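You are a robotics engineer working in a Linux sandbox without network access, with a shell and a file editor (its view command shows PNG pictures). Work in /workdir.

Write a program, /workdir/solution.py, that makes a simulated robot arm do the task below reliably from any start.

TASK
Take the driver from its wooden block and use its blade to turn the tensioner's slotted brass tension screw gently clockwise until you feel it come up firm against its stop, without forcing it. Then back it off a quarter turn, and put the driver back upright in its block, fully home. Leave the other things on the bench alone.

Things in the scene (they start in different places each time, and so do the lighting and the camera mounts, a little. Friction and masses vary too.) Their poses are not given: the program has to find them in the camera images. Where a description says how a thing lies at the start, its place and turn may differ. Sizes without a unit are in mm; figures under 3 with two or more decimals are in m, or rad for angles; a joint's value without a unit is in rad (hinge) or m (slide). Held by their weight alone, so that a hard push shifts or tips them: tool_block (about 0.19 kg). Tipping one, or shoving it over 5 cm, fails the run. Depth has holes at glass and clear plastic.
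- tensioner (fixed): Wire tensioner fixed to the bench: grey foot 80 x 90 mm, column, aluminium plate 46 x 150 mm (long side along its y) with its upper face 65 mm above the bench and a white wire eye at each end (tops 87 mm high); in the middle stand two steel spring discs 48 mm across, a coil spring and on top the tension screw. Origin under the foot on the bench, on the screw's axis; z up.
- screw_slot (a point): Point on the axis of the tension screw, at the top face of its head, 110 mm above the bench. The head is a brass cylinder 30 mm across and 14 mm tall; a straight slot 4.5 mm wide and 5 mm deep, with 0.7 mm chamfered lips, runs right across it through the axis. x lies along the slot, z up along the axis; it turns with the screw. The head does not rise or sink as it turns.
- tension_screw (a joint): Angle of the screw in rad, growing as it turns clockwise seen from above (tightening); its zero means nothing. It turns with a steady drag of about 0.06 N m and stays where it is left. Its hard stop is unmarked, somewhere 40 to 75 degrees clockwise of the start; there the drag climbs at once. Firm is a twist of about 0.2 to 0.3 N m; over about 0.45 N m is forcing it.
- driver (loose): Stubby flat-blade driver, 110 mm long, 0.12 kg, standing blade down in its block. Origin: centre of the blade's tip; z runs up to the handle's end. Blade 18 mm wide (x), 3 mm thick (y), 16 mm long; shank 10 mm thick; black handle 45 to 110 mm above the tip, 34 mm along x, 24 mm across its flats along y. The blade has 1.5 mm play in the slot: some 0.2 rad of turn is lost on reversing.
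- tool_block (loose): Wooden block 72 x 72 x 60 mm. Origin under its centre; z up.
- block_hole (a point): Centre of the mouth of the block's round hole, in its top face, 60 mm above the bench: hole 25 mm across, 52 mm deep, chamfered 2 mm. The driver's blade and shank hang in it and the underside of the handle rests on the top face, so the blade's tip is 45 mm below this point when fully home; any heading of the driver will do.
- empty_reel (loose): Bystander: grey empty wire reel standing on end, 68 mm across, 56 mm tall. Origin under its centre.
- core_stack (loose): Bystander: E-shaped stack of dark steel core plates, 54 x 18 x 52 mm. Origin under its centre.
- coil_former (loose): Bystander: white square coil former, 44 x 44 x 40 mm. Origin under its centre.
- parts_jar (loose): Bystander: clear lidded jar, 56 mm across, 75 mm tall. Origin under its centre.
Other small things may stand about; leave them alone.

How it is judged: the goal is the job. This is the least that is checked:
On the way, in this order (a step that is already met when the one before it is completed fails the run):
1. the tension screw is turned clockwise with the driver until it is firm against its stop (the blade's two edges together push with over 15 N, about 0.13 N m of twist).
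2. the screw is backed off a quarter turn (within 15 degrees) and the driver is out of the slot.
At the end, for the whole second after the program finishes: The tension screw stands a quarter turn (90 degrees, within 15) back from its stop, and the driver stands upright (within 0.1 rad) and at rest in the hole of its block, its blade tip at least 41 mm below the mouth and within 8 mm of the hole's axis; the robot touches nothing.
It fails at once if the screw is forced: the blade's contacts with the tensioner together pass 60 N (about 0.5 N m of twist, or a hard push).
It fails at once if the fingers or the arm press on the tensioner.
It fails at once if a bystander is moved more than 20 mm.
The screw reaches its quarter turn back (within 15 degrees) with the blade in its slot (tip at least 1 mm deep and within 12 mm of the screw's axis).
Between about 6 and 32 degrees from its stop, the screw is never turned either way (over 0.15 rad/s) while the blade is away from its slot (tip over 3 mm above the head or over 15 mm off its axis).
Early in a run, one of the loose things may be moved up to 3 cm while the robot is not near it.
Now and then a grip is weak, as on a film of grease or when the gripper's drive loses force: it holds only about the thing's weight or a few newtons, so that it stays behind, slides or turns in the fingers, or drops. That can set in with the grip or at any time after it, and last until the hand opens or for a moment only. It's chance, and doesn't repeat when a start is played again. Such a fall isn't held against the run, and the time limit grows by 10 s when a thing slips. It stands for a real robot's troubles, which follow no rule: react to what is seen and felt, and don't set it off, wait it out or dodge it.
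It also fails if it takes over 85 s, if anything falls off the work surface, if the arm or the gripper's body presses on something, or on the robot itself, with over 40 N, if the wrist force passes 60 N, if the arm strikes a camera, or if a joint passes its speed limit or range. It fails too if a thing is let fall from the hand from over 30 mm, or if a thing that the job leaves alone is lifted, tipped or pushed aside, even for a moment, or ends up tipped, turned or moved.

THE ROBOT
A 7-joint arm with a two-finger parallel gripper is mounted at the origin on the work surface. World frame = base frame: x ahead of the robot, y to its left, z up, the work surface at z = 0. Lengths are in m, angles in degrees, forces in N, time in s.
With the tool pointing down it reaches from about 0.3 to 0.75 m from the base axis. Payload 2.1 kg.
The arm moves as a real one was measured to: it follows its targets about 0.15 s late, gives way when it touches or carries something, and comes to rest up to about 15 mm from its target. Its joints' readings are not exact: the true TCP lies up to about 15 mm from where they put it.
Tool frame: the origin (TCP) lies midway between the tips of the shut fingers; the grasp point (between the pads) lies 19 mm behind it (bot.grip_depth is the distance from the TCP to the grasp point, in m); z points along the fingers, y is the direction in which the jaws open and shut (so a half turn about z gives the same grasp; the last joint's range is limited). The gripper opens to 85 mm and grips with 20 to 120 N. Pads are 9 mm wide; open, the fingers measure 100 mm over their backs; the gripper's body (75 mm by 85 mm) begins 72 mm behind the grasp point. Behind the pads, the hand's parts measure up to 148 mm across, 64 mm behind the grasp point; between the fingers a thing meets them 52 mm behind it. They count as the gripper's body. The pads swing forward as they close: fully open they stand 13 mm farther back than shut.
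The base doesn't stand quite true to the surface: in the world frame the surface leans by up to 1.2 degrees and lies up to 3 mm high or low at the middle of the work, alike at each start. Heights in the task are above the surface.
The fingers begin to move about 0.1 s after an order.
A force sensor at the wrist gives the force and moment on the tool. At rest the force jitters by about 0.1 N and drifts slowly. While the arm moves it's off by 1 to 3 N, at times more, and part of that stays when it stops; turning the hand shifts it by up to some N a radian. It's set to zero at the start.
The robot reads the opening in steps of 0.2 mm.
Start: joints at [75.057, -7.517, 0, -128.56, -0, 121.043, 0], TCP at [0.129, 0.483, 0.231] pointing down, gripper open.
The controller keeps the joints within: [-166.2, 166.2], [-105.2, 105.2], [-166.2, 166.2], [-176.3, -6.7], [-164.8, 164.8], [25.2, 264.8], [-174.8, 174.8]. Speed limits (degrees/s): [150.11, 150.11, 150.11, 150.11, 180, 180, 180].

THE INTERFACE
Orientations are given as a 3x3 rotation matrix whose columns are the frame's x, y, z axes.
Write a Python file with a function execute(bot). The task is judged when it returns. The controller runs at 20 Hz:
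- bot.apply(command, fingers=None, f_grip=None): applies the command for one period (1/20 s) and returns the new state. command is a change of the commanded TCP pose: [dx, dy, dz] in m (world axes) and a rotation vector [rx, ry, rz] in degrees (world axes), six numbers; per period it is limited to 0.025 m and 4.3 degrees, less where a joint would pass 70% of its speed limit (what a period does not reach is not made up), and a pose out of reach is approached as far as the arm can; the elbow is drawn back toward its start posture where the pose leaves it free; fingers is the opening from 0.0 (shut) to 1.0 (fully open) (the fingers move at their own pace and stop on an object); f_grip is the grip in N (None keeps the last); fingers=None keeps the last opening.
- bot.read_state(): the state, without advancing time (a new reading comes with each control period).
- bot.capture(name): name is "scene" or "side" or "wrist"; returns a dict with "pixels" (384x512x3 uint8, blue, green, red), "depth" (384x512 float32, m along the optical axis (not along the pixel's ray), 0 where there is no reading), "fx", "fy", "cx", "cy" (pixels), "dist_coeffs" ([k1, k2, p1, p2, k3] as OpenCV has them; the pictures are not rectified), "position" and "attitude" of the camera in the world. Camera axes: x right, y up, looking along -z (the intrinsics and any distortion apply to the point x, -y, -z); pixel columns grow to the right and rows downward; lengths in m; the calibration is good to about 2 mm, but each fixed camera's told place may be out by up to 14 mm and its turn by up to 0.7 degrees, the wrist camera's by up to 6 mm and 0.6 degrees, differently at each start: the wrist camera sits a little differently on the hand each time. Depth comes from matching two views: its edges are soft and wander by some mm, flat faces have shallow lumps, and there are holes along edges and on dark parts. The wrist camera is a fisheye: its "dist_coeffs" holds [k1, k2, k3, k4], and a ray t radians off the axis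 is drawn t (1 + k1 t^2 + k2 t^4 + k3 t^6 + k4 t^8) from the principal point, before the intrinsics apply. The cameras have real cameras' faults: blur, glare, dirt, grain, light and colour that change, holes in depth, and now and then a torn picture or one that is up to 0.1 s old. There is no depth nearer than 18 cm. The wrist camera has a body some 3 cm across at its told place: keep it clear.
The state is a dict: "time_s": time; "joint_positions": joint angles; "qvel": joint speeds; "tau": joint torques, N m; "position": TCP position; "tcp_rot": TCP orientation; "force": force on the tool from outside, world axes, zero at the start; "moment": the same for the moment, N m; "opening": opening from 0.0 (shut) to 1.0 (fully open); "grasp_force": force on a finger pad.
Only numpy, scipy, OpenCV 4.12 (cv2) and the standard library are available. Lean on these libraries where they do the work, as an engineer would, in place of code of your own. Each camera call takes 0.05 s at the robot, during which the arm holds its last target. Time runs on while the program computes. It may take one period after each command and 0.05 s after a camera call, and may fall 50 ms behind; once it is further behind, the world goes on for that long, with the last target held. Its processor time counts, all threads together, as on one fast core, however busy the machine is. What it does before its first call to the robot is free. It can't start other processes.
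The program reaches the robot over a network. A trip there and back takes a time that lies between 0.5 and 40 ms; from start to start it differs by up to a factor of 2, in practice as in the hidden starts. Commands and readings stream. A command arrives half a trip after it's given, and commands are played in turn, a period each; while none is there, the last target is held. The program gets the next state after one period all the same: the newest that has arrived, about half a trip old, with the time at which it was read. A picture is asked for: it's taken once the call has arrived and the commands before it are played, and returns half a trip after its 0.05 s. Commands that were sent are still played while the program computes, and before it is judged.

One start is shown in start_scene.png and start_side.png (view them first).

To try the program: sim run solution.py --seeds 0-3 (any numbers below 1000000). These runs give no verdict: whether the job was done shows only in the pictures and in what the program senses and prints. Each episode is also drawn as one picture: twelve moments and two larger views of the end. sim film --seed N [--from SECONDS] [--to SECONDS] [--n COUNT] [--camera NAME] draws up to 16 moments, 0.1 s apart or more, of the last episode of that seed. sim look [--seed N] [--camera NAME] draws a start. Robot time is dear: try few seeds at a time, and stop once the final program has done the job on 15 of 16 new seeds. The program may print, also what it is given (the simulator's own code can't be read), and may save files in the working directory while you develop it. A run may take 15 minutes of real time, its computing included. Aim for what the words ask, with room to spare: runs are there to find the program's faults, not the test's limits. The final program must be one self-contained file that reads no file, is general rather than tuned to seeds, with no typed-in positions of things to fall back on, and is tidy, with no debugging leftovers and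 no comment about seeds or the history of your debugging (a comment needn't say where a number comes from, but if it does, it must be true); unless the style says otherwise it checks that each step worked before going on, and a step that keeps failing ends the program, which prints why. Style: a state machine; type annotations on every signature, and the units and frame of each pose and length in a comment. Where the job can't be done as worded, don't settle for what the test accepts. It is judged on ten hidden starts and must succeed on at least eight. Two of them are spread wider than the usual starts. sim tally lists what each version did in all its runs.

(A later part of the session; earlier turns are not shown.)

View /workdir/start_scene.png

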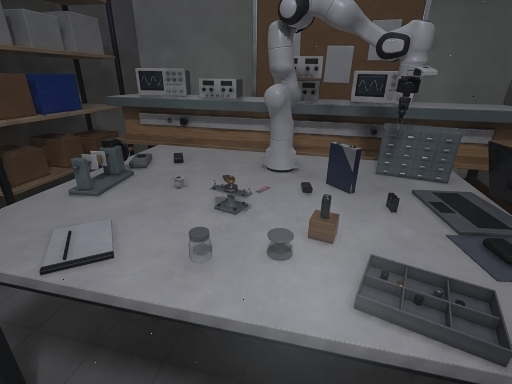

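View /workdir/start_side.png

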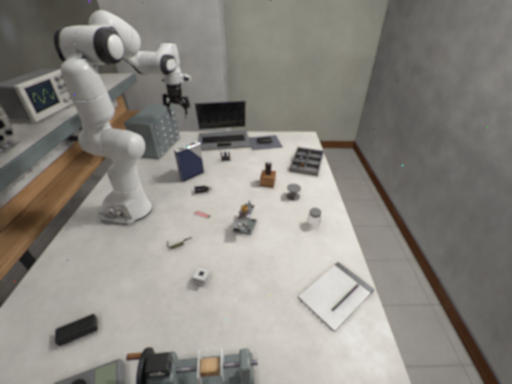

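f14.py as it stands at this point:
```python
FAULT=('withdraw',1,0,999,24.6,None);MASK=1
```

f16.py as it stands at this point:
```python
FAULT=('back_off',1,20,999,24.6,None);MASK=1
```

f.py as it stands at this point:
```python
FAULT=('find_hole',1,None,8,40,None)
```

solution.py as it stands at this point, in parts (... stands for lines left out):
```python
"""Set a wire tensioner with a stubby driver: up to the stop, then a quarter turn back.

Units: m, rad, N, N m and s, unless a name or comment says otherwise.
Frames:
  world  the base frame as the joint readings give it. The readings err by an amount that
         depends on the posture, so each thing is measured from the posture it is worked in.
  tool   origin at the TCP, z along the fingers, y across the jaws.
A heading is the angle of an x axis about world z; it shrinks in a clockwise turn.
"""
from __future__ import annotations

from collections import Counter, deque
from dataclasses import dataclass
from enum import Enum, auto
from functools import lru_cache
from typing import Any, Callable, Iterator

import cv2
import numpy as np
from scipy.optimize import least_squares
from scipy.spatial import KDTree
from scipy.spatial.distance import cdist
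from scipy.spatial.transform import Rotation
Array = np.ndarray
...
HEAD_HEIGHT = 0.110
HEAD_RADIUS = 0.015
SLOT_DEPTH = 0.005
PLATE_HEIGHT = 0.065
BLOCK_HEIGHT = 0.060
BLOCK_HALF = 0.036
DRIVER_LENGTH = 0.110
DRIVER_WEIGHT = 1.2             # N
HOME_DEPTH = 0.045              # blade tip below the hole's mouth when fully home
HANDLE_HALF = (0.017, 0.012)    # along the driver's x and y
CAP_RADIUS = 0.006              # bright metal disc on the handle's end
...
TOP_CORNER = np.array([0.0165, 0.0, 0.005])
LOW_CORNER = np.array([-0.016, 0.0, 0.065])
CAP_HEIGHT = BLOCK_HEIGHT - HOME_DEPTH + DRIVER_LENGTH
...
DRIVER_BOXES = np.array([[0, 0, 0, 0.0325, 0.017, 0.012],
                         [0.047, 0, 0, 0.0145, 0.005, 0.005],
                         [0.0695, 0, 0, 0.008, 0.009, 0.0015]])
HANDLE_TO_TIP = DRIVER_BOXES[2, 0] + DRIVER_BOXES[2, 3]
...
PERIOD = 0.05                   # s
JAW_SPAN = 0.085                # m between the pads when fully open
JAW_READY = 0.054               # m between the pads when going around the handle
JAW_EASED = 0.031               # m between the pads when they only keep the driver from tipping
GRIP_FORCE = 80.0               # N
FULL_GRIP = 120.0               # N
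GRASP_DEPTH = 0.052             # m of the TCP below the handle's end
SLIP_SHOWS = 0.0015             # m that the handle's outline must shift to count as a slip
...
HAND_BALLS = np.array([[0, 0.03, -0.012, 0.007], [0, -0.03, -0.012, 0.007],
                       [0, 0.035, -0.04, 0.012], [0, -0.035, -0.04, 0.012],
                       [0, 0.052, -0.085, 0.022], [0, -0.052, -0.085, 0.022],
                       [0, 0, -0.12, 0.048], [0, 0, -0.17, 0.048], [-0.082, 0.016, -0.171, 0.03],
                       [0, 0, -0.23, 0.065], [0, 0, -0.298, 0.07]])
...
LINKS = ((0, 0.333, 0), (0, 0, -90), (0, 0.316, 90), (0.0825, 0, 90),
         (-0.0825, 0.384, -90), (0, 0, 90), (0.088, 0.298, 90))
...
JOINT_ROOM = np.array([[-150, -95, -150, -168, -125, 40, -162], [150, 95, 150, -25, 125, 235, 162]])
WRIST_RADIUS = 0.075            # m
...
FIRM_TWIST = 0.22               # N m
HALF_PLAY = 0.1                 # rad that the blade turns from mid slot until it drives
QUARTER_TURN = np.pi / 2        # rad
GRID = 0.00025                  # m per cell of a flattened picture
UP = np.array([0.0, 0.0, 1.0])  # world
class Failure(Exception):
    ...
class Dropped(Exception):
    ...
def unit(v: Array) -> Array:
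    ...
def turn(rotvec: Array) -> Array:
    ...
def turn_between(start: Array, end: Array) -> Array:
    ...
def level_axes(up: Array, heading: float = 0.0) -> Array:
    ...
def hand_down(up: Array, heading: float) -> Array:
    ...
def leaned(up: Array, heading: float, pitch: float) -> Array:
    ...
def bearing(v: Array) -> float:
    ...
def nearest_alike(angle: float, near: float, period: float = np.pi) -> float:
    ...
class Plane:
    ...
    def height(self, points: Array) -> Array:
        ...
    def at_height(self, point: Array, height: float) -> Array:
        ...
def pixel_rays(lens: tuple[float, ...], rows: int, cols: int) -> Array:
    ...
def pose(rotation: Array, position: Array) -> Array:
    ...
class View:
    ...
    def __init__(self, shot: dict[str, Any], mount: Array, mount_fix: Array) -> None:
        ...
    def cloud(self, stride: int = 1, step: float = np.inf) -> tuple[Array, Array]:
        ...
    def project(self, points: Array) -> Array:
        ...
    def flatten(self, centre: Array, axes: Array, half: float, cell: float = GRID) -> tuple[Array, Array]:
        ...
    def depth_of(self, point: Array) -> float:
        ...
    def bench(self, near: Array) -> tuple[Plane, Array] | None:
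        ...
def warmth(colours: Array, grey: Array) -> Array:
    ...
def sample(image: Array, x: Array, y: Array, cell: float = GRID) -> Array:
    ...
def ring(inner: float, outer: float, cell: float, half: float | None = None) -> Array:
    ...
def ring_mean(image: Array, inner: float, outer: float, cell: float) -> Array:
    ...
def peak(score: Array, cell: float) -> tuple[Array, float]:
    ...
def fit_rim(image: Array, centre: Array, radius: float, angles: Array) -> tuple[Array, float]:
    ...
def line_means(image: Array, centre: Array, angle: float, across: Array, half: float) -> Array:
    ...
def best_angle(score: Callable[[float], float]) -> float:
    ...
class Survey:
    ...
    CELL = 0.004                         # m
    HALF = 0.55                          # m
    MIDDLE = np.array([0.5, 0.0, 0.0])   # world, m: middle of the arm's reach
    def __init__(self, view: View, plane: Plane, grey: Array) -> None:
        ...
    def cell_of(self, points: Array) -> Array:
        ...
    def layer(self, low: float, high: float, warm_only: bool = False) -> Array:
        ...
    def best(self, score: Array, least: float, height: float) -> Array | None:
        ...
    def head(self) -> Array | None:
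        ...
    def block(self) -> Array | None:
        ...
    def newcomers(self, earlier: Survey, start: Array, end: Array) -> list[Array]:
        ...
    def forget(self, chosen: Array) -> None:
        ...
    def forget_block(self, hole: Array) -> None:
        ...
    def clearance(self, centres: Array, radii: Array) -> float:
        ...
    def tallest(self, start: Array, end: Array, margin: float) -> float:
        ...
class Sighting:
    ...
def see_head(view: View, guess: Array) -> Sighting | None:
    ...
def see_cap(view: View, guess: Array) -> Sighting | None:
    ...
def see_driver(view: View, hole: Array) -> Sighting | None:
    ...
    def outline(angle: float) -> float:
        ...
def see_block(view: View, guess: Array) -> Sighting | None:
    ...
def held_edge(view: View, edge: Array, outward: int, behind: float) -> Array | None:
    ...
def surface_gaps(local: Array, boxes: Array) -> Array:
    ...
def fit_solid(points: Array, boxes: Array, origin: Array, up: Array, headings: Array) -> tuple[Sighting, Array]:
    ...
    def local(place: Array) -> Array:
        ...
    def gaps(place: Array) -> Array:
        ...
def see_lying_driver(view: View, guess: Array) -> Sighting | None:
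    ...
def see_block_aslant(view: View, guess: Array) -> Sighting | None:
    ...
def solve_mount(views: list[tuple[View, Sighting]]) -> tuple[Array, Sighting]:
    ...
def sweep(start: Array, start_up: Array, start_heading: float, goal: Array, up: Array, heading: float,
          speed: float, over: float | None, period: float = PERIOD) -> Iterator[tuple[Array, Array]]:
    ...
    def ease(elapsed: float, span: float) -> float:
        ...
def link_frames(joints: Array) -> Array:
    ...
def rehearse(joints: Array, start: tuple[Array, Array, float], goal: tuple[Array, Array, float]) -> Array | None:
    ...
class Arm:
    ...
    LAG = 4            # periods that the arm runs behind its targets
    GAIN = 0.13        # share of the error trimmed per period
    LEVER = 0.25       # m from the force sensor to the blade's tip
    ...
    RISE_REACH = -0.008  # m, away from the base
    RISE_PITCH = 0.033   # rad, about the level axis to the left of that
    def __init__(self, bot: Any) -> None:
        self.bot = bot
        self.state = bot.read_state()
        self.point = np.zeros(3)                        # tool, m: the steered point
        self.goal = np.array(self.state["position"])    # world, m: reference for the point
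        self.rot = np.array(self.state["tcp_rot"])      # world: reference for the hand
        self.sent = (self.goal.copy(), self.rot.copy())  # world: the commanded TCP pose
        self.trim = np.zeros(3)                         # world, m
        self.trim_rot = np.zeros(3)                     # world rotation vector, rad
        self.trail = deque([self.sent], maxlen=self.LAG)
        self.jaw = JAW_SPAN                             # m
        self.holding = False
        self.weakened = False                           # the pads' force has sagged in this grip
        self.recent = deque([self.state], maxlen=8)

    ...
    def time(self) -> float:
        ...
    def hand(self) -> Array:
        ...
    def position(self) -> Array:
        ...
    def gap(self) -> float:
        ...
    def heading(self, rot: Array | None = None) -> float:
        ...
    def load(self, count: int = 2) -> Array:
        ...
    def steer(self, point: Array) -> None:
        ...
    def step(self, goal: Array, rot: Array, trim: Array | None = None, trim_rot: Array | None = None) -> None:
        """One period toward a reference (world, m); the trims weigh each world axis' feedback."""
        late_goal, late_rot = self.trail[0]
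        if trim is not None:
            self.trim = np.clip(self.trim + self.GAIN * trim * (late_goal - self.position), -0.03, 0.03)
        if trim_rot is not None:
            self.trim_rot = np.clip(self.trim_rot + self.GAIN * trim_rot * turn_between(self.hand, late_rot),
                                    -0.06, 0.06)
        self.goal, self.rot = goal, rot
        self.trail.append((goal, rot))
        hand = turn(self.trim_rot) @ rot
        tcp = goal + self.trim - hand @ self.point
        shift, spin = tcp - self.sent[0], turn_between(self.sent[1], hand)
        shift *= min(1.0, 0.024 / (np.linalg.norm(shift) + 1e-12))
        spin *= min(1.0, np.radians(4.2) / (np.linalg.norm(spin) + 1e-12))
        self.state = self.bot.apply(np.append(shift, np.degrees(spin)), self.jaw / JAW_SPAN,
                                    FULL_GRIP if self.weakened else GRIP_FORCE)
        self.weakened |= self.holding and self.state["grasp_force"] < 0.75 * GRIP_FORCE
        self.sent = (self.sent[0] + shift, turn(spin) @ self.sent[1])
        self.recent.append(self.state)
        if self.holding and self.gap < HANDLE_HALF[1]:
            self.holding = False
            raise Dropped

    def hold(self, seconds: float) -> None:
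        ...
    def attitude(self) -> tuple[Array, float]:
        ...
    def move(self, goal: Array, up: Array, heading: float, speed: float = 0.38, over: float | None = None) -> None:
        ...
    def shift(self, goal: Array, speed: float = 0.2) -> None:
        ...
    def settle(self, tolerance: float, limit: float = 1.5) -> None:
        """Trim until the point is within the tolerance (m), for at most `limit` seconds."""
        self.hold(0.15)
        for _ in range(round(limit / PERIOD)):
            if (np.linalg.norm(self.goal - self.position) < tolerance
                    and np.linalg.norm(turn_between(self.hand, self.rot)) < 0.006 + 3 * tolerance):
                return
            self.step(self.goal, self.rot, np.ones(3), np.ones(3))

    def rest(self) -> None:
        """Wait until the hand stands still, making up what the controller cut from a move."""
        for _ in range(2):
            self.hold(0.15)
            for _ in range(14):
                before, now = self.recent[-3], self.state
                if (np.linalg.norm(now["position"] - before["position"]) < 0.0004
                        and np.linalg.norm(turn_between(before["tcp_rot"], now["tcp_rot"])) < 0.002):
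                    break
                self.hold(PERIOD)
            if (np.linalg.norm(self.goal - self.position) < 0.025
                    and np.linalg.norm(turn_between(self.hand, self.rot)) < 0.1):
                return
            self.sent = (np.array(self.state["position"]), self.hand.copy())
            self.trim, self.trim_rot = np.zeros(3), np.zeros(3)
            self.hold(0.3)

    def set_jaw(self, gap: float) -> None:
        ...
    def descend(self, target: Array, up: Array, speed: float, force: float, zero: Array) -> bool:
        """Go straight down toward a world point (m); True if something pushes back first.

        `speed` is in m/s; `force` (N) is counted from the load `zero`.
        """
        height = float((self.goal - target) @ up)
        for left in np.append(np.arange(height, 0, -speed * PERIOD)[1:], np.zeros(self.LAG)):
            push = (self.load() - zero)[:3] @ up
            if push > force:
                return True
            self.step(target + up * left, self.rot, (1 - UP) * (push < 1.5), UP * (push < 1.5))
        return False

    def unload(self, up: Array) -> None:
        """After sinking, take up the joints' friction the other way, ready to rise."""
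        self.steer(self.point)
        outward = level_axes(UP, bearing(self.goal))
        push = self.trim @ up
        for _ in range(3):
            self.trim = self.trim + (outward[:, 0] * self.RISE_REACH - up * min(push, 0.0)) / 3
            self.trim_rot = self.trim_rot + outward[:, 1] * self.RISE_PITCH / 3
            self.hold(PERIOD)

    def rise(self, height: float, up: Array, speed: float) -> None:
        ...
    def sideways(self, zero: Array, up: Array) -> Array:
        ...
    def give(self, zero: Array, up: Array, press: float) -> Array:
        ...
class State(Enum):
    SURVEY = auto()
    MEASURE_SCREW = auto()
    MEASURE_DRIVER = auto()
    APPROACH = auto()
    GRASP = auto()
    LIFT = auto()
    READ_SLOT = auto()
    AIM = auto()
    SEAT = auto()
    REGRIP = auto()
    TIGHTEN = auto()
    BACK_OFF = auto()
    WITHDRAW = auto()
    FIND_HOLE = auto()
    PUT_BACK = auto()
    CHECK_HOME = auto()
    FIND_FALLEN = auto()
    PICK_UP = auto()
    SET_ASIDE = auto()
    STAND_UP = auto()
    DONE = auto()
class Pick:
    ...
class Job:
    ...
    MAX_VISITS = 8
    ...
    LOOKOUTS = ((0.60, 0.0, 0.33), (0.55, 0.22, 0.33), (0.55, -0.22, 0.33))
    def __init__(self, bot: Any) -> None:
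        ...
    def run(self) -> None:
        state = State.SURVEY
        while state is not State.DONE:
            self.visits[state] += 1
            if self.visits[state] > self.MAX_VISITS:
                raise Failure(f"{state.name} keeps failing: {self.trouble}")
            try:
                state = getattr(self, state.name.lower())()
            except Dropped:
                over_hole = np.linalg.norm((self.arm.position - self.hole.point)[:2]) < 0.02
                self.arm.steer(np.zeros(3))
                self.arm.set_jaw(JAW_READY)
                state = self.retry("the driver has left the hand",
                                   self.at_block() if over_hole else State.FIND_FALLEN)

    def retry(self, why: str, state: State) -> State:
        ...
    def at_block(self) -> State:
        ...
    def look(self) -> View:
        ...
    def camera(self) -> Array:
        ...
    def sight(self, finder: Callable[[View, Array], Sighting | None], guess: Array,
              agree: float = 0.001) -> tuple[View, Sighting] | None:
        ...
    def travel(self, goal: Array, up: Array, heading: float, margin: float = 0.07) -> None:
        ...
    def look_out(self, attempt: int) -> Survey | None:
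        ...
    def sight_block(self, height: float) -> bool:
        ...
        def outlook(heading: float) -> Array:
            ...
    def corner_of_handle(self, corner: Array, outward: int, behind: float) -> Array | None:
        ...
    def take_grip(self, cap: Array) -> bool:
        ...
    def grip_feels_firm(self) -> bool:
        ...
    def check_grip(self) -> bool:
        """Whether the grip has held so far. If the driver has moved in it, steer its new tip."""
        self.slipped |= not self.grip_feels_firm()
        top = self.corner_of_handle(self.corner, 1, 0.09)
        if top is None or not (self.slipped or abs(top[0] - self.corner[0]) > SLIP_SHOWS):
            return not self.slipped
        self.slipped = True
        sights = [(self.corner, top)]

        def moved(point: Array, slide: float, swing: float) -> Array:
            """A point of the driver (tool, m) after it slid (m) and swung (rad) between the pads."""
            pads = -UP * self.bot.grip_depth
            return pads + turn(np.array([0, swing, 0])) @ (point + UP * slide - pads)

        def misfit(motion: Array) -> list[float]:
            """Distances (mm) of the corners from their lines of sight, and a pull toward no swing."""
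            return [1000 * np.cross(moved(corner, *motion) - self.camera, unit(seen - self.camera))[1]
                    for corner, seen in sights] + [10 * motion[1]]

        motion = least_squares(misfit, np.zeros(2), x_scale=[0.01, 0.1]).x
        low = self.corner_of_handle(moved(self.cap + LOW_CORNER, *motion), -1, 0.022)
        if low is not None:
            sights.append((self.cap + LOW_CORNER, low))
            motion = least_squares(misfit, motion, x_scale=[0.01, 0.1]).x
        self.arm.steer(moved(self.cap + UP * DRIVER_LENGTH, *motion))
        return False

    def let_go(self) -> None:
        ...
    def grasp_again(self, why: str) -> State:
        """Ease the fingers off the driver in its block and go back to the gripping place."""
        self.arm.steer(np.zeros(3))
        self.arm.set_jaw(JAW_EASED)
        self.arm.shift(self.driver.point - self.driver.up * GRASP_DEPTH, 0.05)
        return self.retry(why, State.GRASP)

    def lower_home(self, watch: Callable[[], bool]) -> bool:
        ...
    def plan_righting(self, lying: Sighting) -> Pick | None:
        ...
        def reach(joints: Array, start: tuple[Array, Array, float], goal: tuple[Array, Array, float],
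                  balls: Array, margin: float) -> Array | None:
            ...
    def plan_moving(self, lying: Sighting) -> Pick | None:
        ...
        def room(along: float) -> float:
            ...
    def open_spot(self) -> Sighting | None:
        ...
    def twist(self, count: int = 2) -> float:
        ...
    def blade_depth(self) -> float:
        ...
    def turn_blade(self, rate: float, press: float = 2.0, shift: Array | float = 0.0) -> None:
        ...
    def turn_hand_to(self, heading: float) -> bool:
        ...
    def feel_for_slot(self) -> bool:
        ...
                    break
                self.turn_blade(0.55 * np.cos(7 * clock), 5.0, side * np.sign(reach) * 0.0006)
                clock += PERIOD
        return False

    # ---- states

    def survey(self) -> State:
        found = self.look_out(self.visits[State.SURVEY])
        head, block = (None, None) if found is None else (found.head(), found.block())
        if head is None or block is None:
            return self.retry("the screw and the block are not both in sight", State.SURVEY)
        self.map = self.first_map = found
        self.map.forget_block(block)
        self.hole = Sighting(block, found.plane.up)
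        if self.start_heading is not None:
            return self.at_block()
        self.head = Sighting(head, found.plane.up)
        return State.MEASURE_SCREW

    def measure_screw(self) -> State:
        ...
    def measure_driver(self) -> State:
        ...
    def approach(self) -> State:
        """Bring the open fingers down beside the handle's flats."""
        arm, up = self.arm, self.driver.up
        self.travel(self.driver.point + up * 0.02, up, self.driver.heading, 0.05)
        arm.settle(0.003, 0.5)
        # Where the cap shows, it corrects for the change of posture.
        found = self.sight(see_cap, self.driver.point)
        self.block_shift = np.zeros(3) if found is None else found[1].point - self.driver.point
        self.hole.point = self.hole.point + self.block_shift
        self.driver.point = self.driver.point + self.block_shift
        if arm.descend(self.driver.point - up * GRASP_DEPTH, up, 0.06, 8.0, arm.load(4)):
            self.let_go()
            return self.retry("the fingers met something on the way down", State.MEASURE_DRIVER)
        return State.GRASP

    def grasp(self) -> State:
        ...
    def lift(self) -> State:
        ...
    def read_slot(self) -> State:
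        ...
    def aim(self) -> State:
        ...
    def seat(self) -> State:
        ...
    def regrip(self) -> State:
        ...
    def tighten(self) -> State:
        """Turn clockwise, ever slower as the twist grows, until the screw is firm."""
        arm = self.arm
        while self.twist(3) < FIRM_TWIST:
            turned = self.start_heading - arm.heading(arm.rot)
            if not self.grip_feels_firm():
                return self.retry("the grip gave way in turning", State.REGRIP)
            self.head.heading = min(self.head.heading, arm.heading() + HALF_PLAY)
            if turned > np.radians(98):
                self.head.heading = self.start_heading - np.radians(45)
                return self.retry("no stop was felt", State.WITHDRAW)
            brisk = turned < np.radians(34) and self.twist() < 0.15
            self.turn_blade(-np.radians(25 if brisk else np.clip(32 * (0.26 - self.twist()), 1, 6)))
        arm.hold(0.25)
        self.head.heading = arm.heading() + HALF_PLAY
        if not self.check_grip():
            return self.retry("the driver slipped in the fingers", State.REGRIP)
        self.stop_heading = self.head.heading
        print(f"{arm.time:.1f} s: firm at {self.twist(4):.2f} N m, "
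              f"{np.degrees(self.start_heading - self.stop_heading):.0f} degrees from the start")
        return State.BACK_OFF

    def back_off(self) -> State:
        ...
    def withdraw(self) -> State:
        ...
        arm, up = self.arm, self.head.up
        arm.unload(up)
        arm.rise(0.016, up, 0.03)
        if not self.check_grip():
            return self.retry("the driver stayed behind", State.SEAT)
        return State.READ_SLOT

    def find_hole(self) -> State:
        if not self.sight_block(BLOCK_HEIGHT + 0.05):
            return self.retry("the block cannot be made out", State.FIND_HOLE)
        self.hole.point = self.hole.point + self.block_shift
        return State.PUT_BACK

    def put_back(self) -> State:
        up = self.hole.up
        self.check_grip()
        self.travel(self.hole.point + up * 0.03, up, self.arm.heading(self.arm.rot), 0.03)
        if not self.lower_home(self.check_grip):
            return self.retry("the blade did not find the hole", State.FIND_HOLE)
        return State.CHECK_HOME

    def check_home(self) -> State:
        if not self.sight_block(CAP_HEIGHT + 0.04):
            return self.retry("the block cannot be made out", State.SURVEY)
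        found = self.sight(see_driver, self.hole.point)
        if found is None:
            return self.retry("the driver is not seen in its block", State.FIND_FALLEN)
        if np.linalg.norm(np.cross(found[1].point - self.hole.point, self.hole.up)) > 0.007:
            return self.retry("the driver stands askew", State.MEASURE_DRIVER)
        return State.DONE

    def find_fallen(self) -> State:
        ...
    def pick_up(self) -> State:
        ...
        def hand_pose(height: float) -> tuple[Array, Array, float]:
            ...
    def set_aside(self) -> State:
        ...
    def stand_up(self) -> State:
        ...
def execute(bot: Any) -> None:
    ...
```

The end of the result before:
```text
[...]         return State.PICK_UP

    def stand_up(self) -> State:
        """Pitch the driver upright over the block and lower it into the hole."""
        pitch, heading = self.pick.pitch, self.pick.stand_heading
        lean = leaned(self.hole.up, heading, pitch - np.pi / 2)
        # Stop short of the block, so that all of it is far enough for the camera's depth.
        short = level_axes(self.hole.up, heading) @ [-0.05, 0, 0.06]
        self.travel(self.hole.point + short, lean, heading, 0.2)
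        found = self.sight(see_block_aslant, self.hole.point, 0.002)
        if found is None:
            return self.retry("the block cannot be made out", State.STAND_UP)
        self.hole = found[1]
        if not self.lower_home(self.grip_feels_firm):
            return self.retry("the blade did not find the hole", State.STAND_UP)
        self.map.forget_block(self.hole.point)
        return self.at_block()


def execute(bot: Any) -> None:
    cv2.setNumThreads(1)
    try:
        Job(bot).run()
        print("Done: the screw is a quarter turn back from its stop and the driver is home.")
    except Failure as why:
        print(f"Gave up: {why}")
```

```bash
cd /workdir; cat > e6.py <<'E'
exec(open('ed.py').read())
between("    def unload(","    def rise(",'''    def face_friction(self, rising: bool) -> None:
        """Take up the joints' friction for rising, or for sinking, if that is a change."""
        if rising == self.rising:
            return
        self.rising = rising
        outward = level_axes(UP, bearing(self.goal)) * (1 if rising else -1)
        for _ in range(3):
            self.trim = self.trim + outward[:, 0] * self.RISE_REACH / 3
            self.trim_rot = self.trim_rot + outward[:, 1] * self.RISE_PITCH / 3
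            self.hold(PERIOD)

    def unload(self, up: Array) -> None:
        """Stop pressing down and get ready to rise."""
        self.steer(self.point)
        self.trim = self.trim - up * min(self.trim @ up, 0.0)
        self.face_friction(rising=True)

''')
rep('''        self.hold(0.15)
        for _ in range(round(limit / PERIOD)):''','''        self.face_friction(rising=False)
        self.hold(0.15)
        for _ in range(round(limit / PERIOD)):''')
rep('''        height = float((self.goal - target) @ up)
''','''        self.face_friction(rising=False)
        height = float((self.goal - target) @ up)
''')
rep("        self.holding = False\n        self.weakened","        self.rising = False                             # the trims are set for going up\n        self.holding = False                            # the fingers are shut on the driver\n        self.weakened")
rep("        self.arm.steer(moved(","        self.arm.hold(PERIOD)\n        self.arm.steer(moved(")
rep("""                over_hole = np.linalg.norm""","""                self.arm.hold(0.3)
                over_hole = np.linalg.norm""")
rep("""        self.arm.steer(np.zeros(3))
        self.arm.set_jaw(JAW_EASED)
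        self.arm.shift(self.driver.point - self.driver.up * GRASP_DEPTH, 0.05)
""","""        arm, up = self.arm, self.driver.up
        arm.steer(np.zeros(3))
        arm.set_jaw(JAW_EASED)
        arm.descend(self.driver.point - up * GRASP_DEPTH, up, 0.04, 6.0, arm.load(4))
""")
rep("""        self.stop_heading = self.head.heading
        print(f"{arm.time:.1f} s: firm at {self.twist(4):.2f} N m, "
              f"{np.degrees(self.start_heading - self.stop_heading):.0f} degrees from the start")
""","""        turned = self.start_heading - self.head.heading
        if turned < np.radians(30):
            self.turn_hand_to(self.head.heading)
            return self.retry("the blade jammed well before any stop", State.WITHDRAW)
        self.stop_heading = self.head.heading
        print(f"{arm.time:.1f} s: firm at {self.twist(4):.2f} N m, {np.degrees(turned):.0f} degrees from the start")
""")
rep("""                self.head.heading = self.start_heading - np.radians(45)
""","""                self.turn_hand_to(arm.heading() + HALF_PLAY)
                self.head.heading = self.start_heading - np.radians(45)
""")
rep("    def survey(self) -> State:\n",'    def survey(self) -> State:\n        """Find the screw and the block from high up."""\n')
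rep("    def find_hole(self) -> State:\n",'    def find_hole(self) -> State:\n        """Measure the hole again: the block may have moved."""\n')
rep("    def put_back(self) -> State:\n",'    def put_back(self) -> State:\n        """Stand the driver in its block."""\n')
rep("    def check_home(self) -> State:\n",'    def check_home(self) -> State:\n        """See from above that the driver stands straight over the hole."""\n')
rep('''A heading is the angle of an x axis about world z; it shrinks in a clockwise turn.
''','''A heading is the angle of an x axis about world z; it shrinks in a clockwise turn.
An unmarked 3-vector named `up` is a unit direction in the world frame; bare lengths, offsets
and tolerances in the code are in m, in the frame of the point they are added to.

The usual course: SURVEY, MEASURE_SCREW, MEASURE_DRIVER, APPROACH, GRASP, LIFT, READ_SLOT, AIM,
SEAT, TIGHTEN, BACK_OFF, WITHDRAW, READ_SLOT, FIND_HOLE, PUT_BACK, CHECK_HOME.
A grip that gives way is taken anew where the driver can stand: GRASP in the block, REGRIP in
the slot. A driver that falls is fetched by FIND_FALLEN, PICK_UP, SET_ASIDE and STAND_UP.
''')
save()
E
python3 e6.py
t(){ echo -e "$2" > f$1.py; cat solution.py f$1.py rec.py > dev$1.py; echo "== $2"; sim run dev$1.py --seeds $1 | grep -v -e "  fix" -e "1 run" -e printed -e drawn; }
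t 20 "FAULT=('lift',1,0,999,24.6,None);MASK=1"
t 21 "FAULT=('withdraw',1,0,999,24.6,None);MASK=1"
t 22 "FAULT=('back_off',1,20,999,24.6,None);MASK=1"
t 23 "FAULT=('find_hole',1,None,8,40,None)"
t 24 "FAULT=('read_slot',1,None,8,40,None)"
```

```text
== FAULT=('lift',1,0,999,24.6,None);MASK=1
seed 20: ran (60.42 s, 0.22 s of it while the program computed)
  peaks (forces smoothed over 0.04 s; joint_speed as a share of its limit): {'wrist_N': 7.3, 'joint_speed': 0.44}
    [fault at 16.2]
    18.6 s: the driver slipped in the fingers; going to GRASP
    21.9 s: the driver slipped in the fingers; going to GRASP
    41.6 s: firm at 0.25 N m, 73 degrees from the start
    46.9 s: the slot stands 90 degrees back from the stop
    DONE
    survey@0.0 measure_screw@3.2 measure_driver@8.7 approach@12.3 grasp@15.6 lift@16.2 grasp@18.6 lift@19.7 grasp@21.9 lift@22.4 read_slot@24.2 aim@27.6 seat@30.3 tighten@32.3 back_off@41.6 withdraw@44.9 read_slot@45.7 find_hole@46.9 put_back@50.4 check_home@57.3
    /workdir/data/r21763.pkl
== FAULT=('withdraw',1,0,999,24.6,None);MASK=1
seed 21: stopped at 85.00 s: out of time (85.0 s, 0.25 s of it while the program computed)
  peaks (forces smoothed over 0.04 s; joint_speed as a share of its limit): {'wrist_N': 5.93, 'joint_speed': 0.44}
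    17.3 s: the block cannot be made out; going to SURVEY
    48.3 s: firm at 0.25 N m, 69 degrees from the start
    [fault at 51.5]
    52.6 s: the driver stayed behind; going to SEAT
    54.7 s: the driver slipped in the fingers; going to REGRIP
    60.5 s: the slot stands 92 degrees back from the stop
    81.8 s: the block cannot be made out; going to SURVEY
    survey@0.0 measure_screw@3.2 measure_driver@8.1 survey@17.3 measure_driver@20.9 approach@26.3 grasp@29.6 lift@30.2 read_slot@31.9 aim@34.3 seat@37.2 tighten@39.1 back_off@48.3 withdraw@51.5 seat@52.6 regrip@54.7 seat@56.8 back_off@57.2 withdraw@58.6 read_slot@59.4 find_hole@60.5 put_back@66.2 check_home@73.0 survey@81.8 check_home@84.6
    /workdir/data/r67050.pkl
== FAULT=('back_off',1,20,999,24.6,None);MASK=1
seed 22: ran (91.64 s, 0.52 s of it while the program computed)
  peaks (forces smoothed over 0.04 s; joint_speed as a share of its limit): {'wrist_N': 8.27, 'joint_speed': 0.7}
    16.3 s: the driver slipped in the fingers; going to GRASP
    19.2 s: the driver slipped in the fingers; going to GRASP
    22.7 s: the driver slipped in the fingers; going to GRASP
    39.6 s: firm at 0.25 N m, 60 degrees from the start
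    [fault at 40.7]
    45.0 s: the slot stands 87 degrees back from the stop
    57.5 s: the driver is not seen in its block; going to FIND_FALLEN
    DONE
    survey@0.0 measure_screw@3.3 measure_driver@8.1 approach@10.2 grasp@13.4 lift@14.1 grasp@16.3 lift@16.8 grasp@19.2 lift@20.3 grasp@22.7 lift@23.8 read_slot@25.5 aim@27.7 seat@30.6 tighten@32.4 back_off@39.6 withdraw@42.9 read_slot@43.7 find_hole@45.0 put_back@48.2 check_home@55.8 find_fallen@57.5 pick_up@59.5 set_aside@65.4 pick_up@70.4 stand_up@77.6 check_home@87.0
    /workdir/data/r48722.pkl
== FAULT=('find_hole',1,None,8,40,None)
seed 23: ran (79.92 s, 0.53 s of it while the program computed)
  peaks (forces smoothed over 0.04 s; joint_speed as a share of its limit): {'wrist_N': 9.28, 'joint_speed': 0.7}
    17.2 s: the driver slipped in the fingers; going to GRASP
    34.5 s: firm at 0.27 N m, 54 degrees from the start
    39.8 s: the slot stands 91 degrees back from the stop
    [fault at 41.0]
    42.7 s: the driver has left the hand; going to FIND_FALLEN
    54.4 s: the driver has left the hand; going to FIND_FALLEN
    DONE
    survey@0.0 measure_screw@3.2 measure_driver@8.0 approach@10.8 grasp@14.3 lift@15.0 grasp@17.2 lift@17.7 read_slot@19.5 aim@23.3 seat@26.0 tighten@27.7 back_off@34.5 withdraw@37.8 read_slot@38.5 find_hole@39.8 find_fallen@42.7 pick_up@44.7 find_fallen@54.4 pick_up@57.7 stand_up@65.7 check_home@75.0
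    /workdir/data/r50612.pkl
== FAULT=('read_slot',1,None,8,40,None)
seed 24: ran (79.6 s, 0.53 s of it while the program computed)
  peaks (forces smoothed over 0.04 s; joint_speed as a share of its limit): {'wrist_N': 7.77, 'joint_speed': 0.7}
    [fault at 17.0]
    18.7 s: the driver has left the hand; going to FIND_FALLEN
    61.5 s: firm at 0.25 N m, 62 degrees from the start
    66.6 s: the slot stands 91 degrees back from the stop
    DONE
    survey@0.0 measure_screw@3.2 measure_driver@7.8 approach@10.5 grasp@13.7 lift@14.4 read_slot@16.0 find_fallen@18.7 pick_up@21.3 stand_up@27.9 measure_driver@38.4 approach@41.7 grasp@45.2 lift@45.9 read_slot@47.5 aim@49.5 seat@52.1 tighten@53.9 back_off@61.5 withdraw@64.7 read_slot@65.5 find_hole@66.6 put_back@69.5 check_home@76.3
    /workdir/data/r92932.pkl
```

```bash
cd /workdir; python3 plot.py data/r48722.pkl 12 58; cp a.png b.png; python3 - <<'E'
import pickle,numpy as np,cv2
from solution import *
for f in('21763','48722','50612'):
    caps,log=pickle.load(open('data/r%s.pkl'%f,'rb'));print(f);p=None
    for s in log:
        k=(round(s['grasp_force']/8),s['tag'])
        if k!=p and 13<s['time_s']<26:print('  %.2f %s F%.0f gap %.1f'%(s['time_s'],s['tag'],s['grasp_force'],s['opening']*85),end=';')
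        p=k
    print('\n ',[(round(c['state']['time_s'],1),(lambda e:e is not None and round(float(e[0]-c['cap'][0]-TOP_CORNER[0])*1000,1))(held_edge(View(c,c['mount'],c['fix']),c['cap']+TOP_CORNER,1,.09))) for c in caps if c['tag'] in('lift','put_back','withdraw','back_off')])
caps,log=pickle.load(open('data/r67050.pkl','rb'));C=[c for c in caps if c['tag'] in('measure_driver','find_hole')];T=[];H=[]
for c in [C[i] for i in (0,5,10,15,20,len(C)-1)]:
    v=View(c,c['mount'],c['fix']);pl,grey=v.bench(c['ctx']['hole']);flat=v.flatten(pl.at_height(c['ctx']['hole'],.06),level_axes(pl.up),.1,.0005)[0];b=cv2.GaussianBlur(flat,(0,0),1.5)
    hue=warmth(b,grey)/((b/grey).sum(2)+.05);T.append(np.clip(flat,0,255).astype('u1'));H.append(cv2.applyColorMap(np.clip(hue*500+50,0,255).astype('u1'),cv2.COLORMAP_TURBO));print(see_block(v,c['ctx']['hole']) is not None)
cv2.imwrite('a.png',cv2.resize(np.vstack([np.hstack(T),np.hstack(H)]),None,fx=.8,fy=.8))
E
```

View /workdir/a.png

View /workdir/b.png

```text
21763
  15.62 grasp F0 gap 54.0;  16.07 grasp F78 gap 22.1;  16.32 lift F78 gap 22.1;  17.80 lift F0 gap 24.5;  18.65 grasp F0 gap 31.0;  19.55 grasp F78 gap 22.1;  19.82 lift F27 gap 23.3;  21.52 lift F0 gap 28.0;  21.97 grasp F0 gap 31.0;  22.27 grasp F78 gap 22.1;  22.65 lift F78 gap 22.1;  24.23 read_slot F78 gap 22.1;
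  [(16.9, -4.9), (16.9, -7.3), (17.0, -9.2), (17.1, -10.4), (17.1, -10.8), (17.2, -10.8), (20.4, 0.0), (20.4, 0.0), (20.5, 0.0), (20.6, 0.0), (23.2, -0.1), (23.8, 0.0), (45.0, 0.0), (45.7, 0.0), (50.6, False), (50.7, False), (50.7, False), (53.0, 0.0), (55.8, 0.0)]
48722
  13.48 grasp F0 gap 54.0;  13.93 grasp F78 gap 22.1;  14.20 lift F29 gap 23.3;  14.25 lift F18 gap 23.5;  15.84 lift F0 gap 28.3;  16.34 grasp F0 gap 31.0;  16.64 grasp F78 gap 22.1;  17.02 lift F3 gap 23.8;  19.24 grasp F0 gap 31.0;  20.14 grasp F78 gap 22.1;  20.52 lift F8 gap 23.8;  22.09 lift F0 gap 28.5;  22.79 grasp F0 gap 31.0;  23.69 grasp F78 gap 22.1;  23.95 lift F79 gap 22.1;  25.52 read_slot F78 gap 22.1;
  [(14.8, 0.2), (14.8, 0.2), (14.9, 0.2), (14.9, 0.2), (17.6, -5.9), (17.6, -7.7), (17.7, -9.3), (17.8, -10.7), (17.8, -11.4), (17.9, -11.6), (21.1, -4.7), (21.1, -6.4), (21.2, -8.0), (21.3, -9.2), (21.3, -9.9), (21.4, -10.2), (24.5, -0.0), (25.1, 0.1), (43.0, False), (43.0, 0.9), (43.8, 0.0), (48.4, False), (48.5, False), (48.5, False), (50.9, False), (50.9, False), (51.0, False), (54.0, -17.2), (54.0, False), (54.1, -17.0), (54.2, False), (54.2, -17.1), (54.3, False)]
50612
  14.40 grasp F0 gap 54.0;  14.85 grasp F78 gap 22.1;  15.12 lift F45 gap 22.8;  15.17 lift F37 gap 23.0;  16.77 lift F0 gap 27.8;  17.27 grasp F0 gap 31.0;  17.57 grasp F78 gap 22.1;  17.96 lift F79 gap 22.1;  19.54 read_slot F78 gap 22.1;  23.53 aim F78 gap 22.1;
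  [(15.7, 0.1), (15.8, 0.1), (15.8, 0.1), (15.9, 0.2), (18.5, -0.0), (19.1, 0.0), (37.8, 0.2), (38.6, 0.1)]
False
False
False
False
True
False
```

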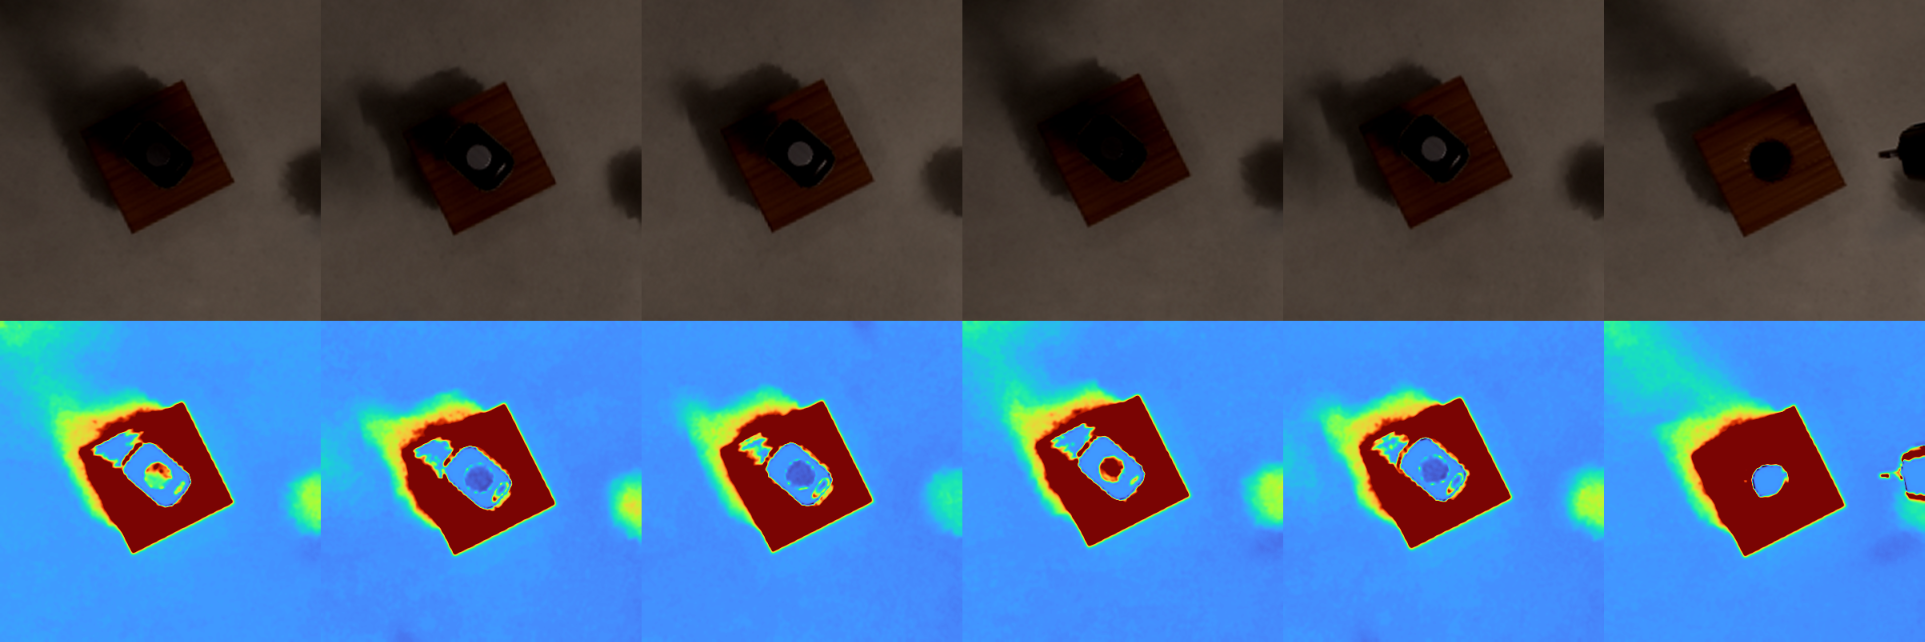

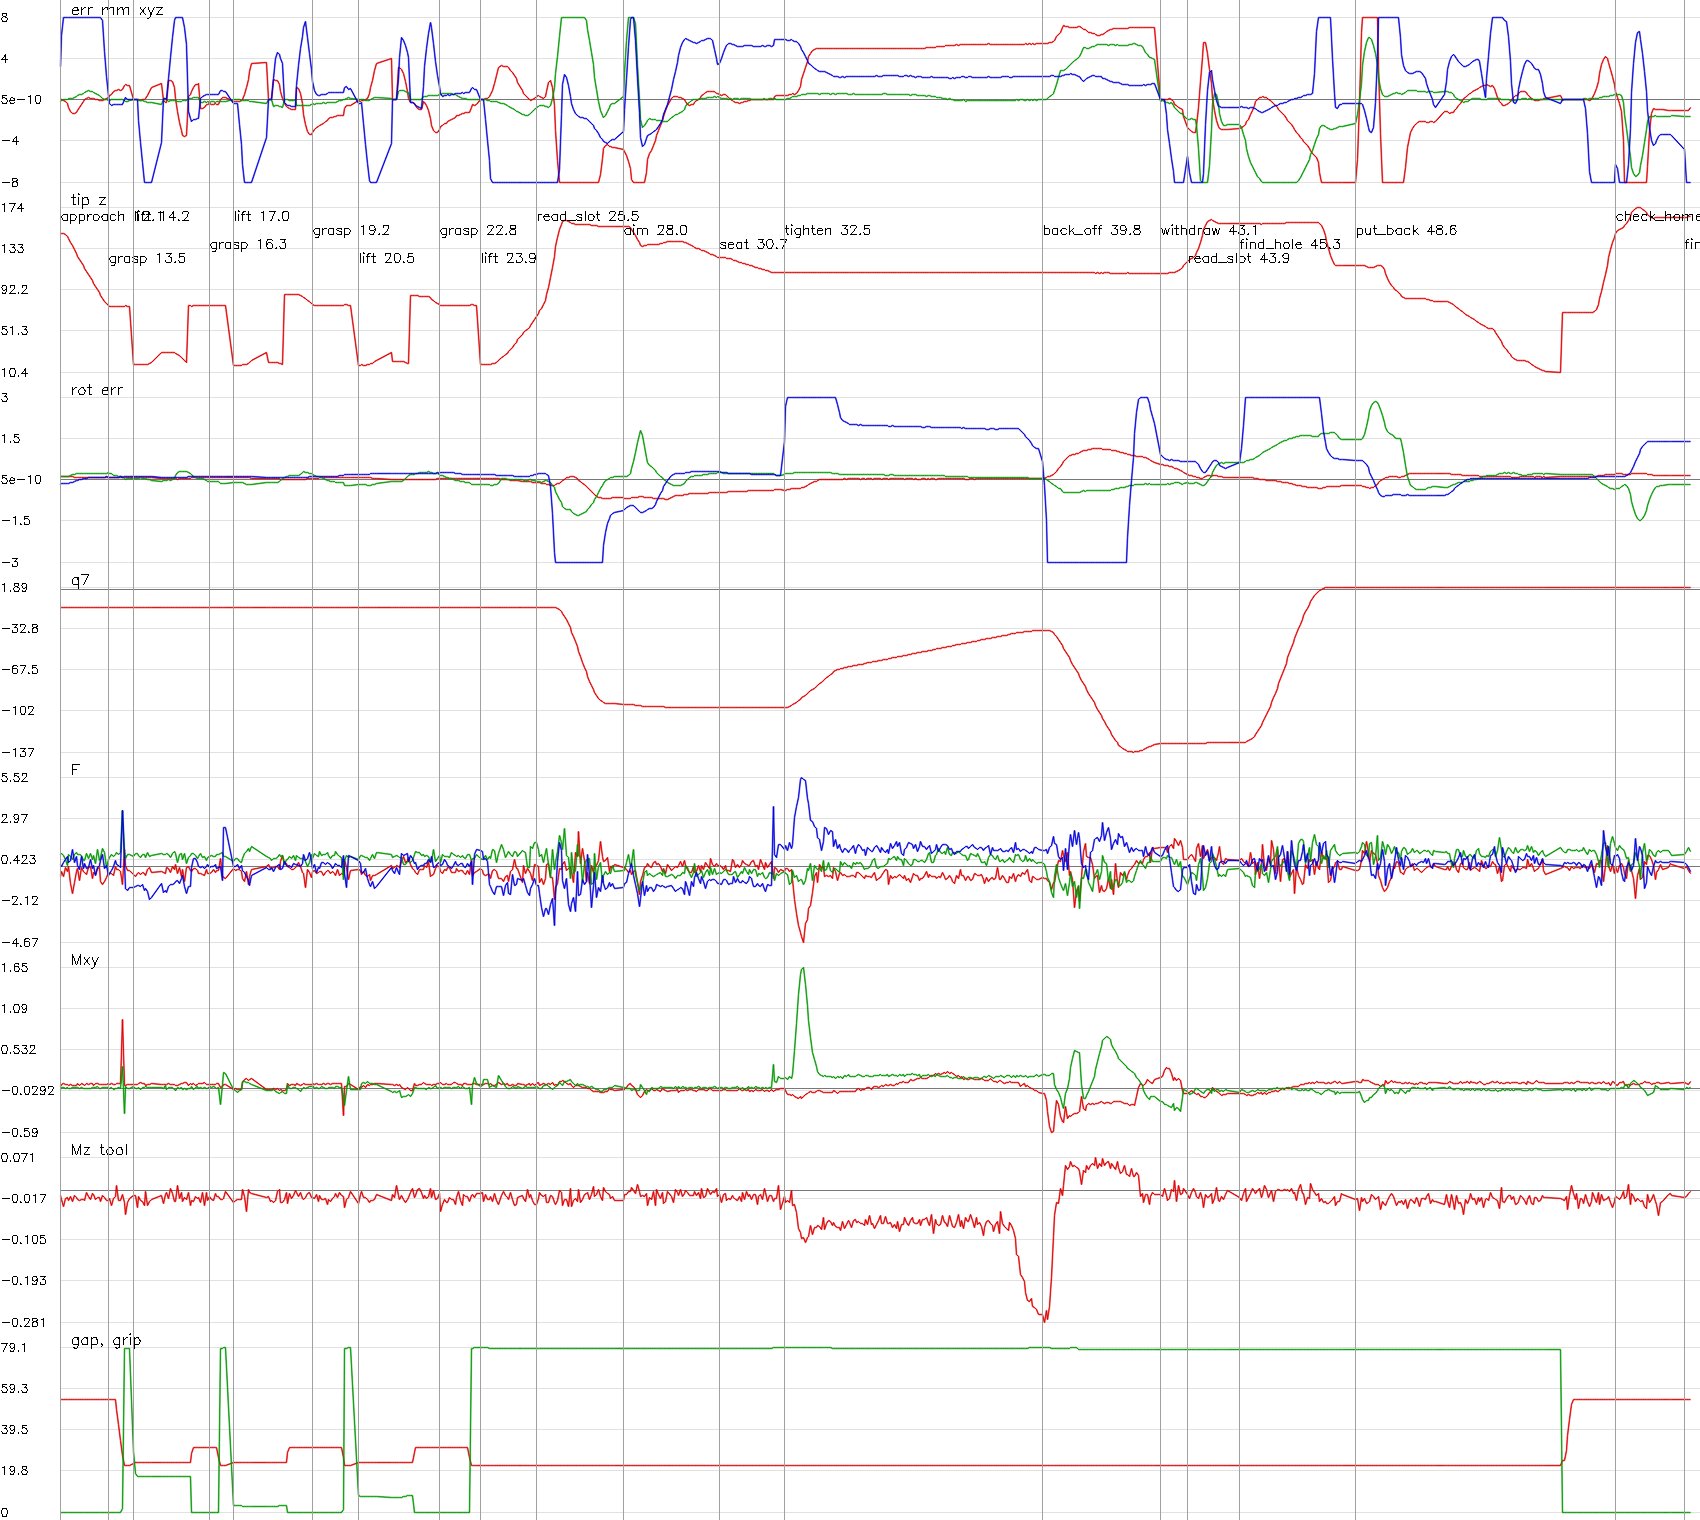

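```bash
cd /workdir; cat > t10.py <<'E'
from solution import *
import pickle,glob,time
np.set_printoptions(precision=1,suppress=True,linewidth=190)
done=set()
for f in sorted(glob.glob('data/r[1-9]*.pkl')):
    if '10988' in f: continue
    caps,log=pickle.load(open(f,'rb'));k=tuple(caps[1]['ctx']['head'].round(2))
    if k in done:continue
    done.add(k);D=[];n=[0,0,0];hd=[];t=0;B=[]
    for c in caps:
        if c['tag'] in('measure_driver','find_hole','check_home'):
            v=View(c,c['mount'],c['fix']);a=see_block(v,c['ctx']['hole']);t=time.time();b=see_block_aslant(v,c['ctx']['hole']);t=time.time()-t;n[0]+=1;n[1]+=a is None;n[2]+=b is None
            if a and b:D.append((b.point-a.point)[:2]*1000)
            if b and c['tag']=='measure_driver':
                d=see_driver(v,b.point);hd.append(d and round(np.degrees(d.heading)%180));B.append((b.point-d.point)@level_axes(b.up)[:,:2]*1000 if d else [0,0])
    print(f[5:],n,np.mean(D,0),np.abs(D).max(0),np.mean(B,0),hd[:24],'%.2f'%t)
E
OMP_NUM_THREADS=1 python3 t10.py
```

```text
r11885.pkl [10, 0, 0] [-1.2  0.2] [1.7 0.8] [0.7 0.9] [59, 59, 60, 59] 0.03
r17824.pkl [12, 0, 0] [ 0.4 -0.4] [1.3 1.1] [-0.9  1.4] [98, 98, 99, 99] 0.04
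r21763.pkl [10, 0, 0] [-0.6 -0.6] [0.9 1.4] [0.1 0. ] [5, 5, 5, 5] 0.03
r22627.pkl [6, 0, 0] [-0.8  0.6] [1.4 1.2] [-1.2  1. ] [87, 88, 88, 88] 0.03
r27128.pkl [10, 0, 0] [-0.6  0.3] [1.1 0.8] [-0.2 -0.2] [140, 140, 140, 140] 0.03
r29972.pkl [10, 0, 0] [0.8 0.2] [2.  2.1] [-0.8 -0.1] [169, 169, 169, 169] 0.04
r38337.pkl [10, 0, 0] [-0.9  0.2] [1.9 2.1] [-0.3  0.6] [178, 177, 177, 178] 0.04
r38442.pkl [10, 0, 0] [-0.2 -0.8] [0.9 1.1] [-1.  -0.6] [169, 169, 169, 170] 0.03
r41756.pkl [10, 0, 0] [ 0.8 -0.3] [1.6 1.3] [-0.4 -0.7] [36, 35, 34, 35] 0.04
r44764.pkl [10, 0, 0] [-0.5 -0.1] [1.2 1.1] [0.6 0.4] [101, 100, 101, 100] 0.04
r48722.pkl [6, 0, 0] [0.3 0.5] [0.7 1. ] [-0.5 -0.4] [20, 20, 20, 20] 0.04
r50612.pkl [8, 0, 0] [0.  0.1] [0.5 0.8] [-0.3  0.1] [100, 100, 100, 100] 0.03
r59429.pkl [4, 0, 0] [-1.2  0.1] [1.6 0.4] [-1.2 -1.2] [34, 34, 34, 35] 0.03
r67050.pkl [29, 25, 0] [3.6 1.7] [4.3 2.4] [-0.4  0.6] [41, 41, 41, 41, 41, 41, 41, 41, 41, 41, 41, 41, 41, 41, 41, 41, 41, 41, 41, 41, 41, 41, 41, 41] 0.05
r71144.pkl [4, 0, 0] [-0.1  2.6] [0.4 3.1] [-0.9  0.1] [139, 139, 139, 139] 0.05
r71805.pkl [8, 2, 0] [-0.6  0.5] [0.7 1.1] [-0.7  0. ] [139, 139, 139, 139] 0.02
r73486.pkl [10, 0, 0] [ 0.5 -0.4] [1.2 0.9] [-1.1 -0.4] [176, 177, 176, 177] 0.02
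r77443.pkl [10, 0, 0] [0.8 0.5] [1.7 0.8] [ 0.5 -0.5] [146, 147, 146, 146] 0.04
r84910.pkl [10, 0, 0] [-0.4  0.6] [0.9 1.4] [1.3 0.2] [130, 130, 130, 130] 0.04
r92932.pkl [14, 0, 0] [0.1 0.8] [0.3 1.5] [-1.2 -1. ] [32, 32, 33, 33, 37, 37, 37, 37] 0.03
r94901.pkl [10, 0, 0] [-0.6 -0.9] [1.1 1.6] [-0.1 -0.1] [127, 127, 127, 127] 0.03
r97176.pkl [8, 0, 0] [-1.1 -0.2] [2.1 1. ] [-1.1 -1.2] [147, 147, 147, 147] 0.02
```

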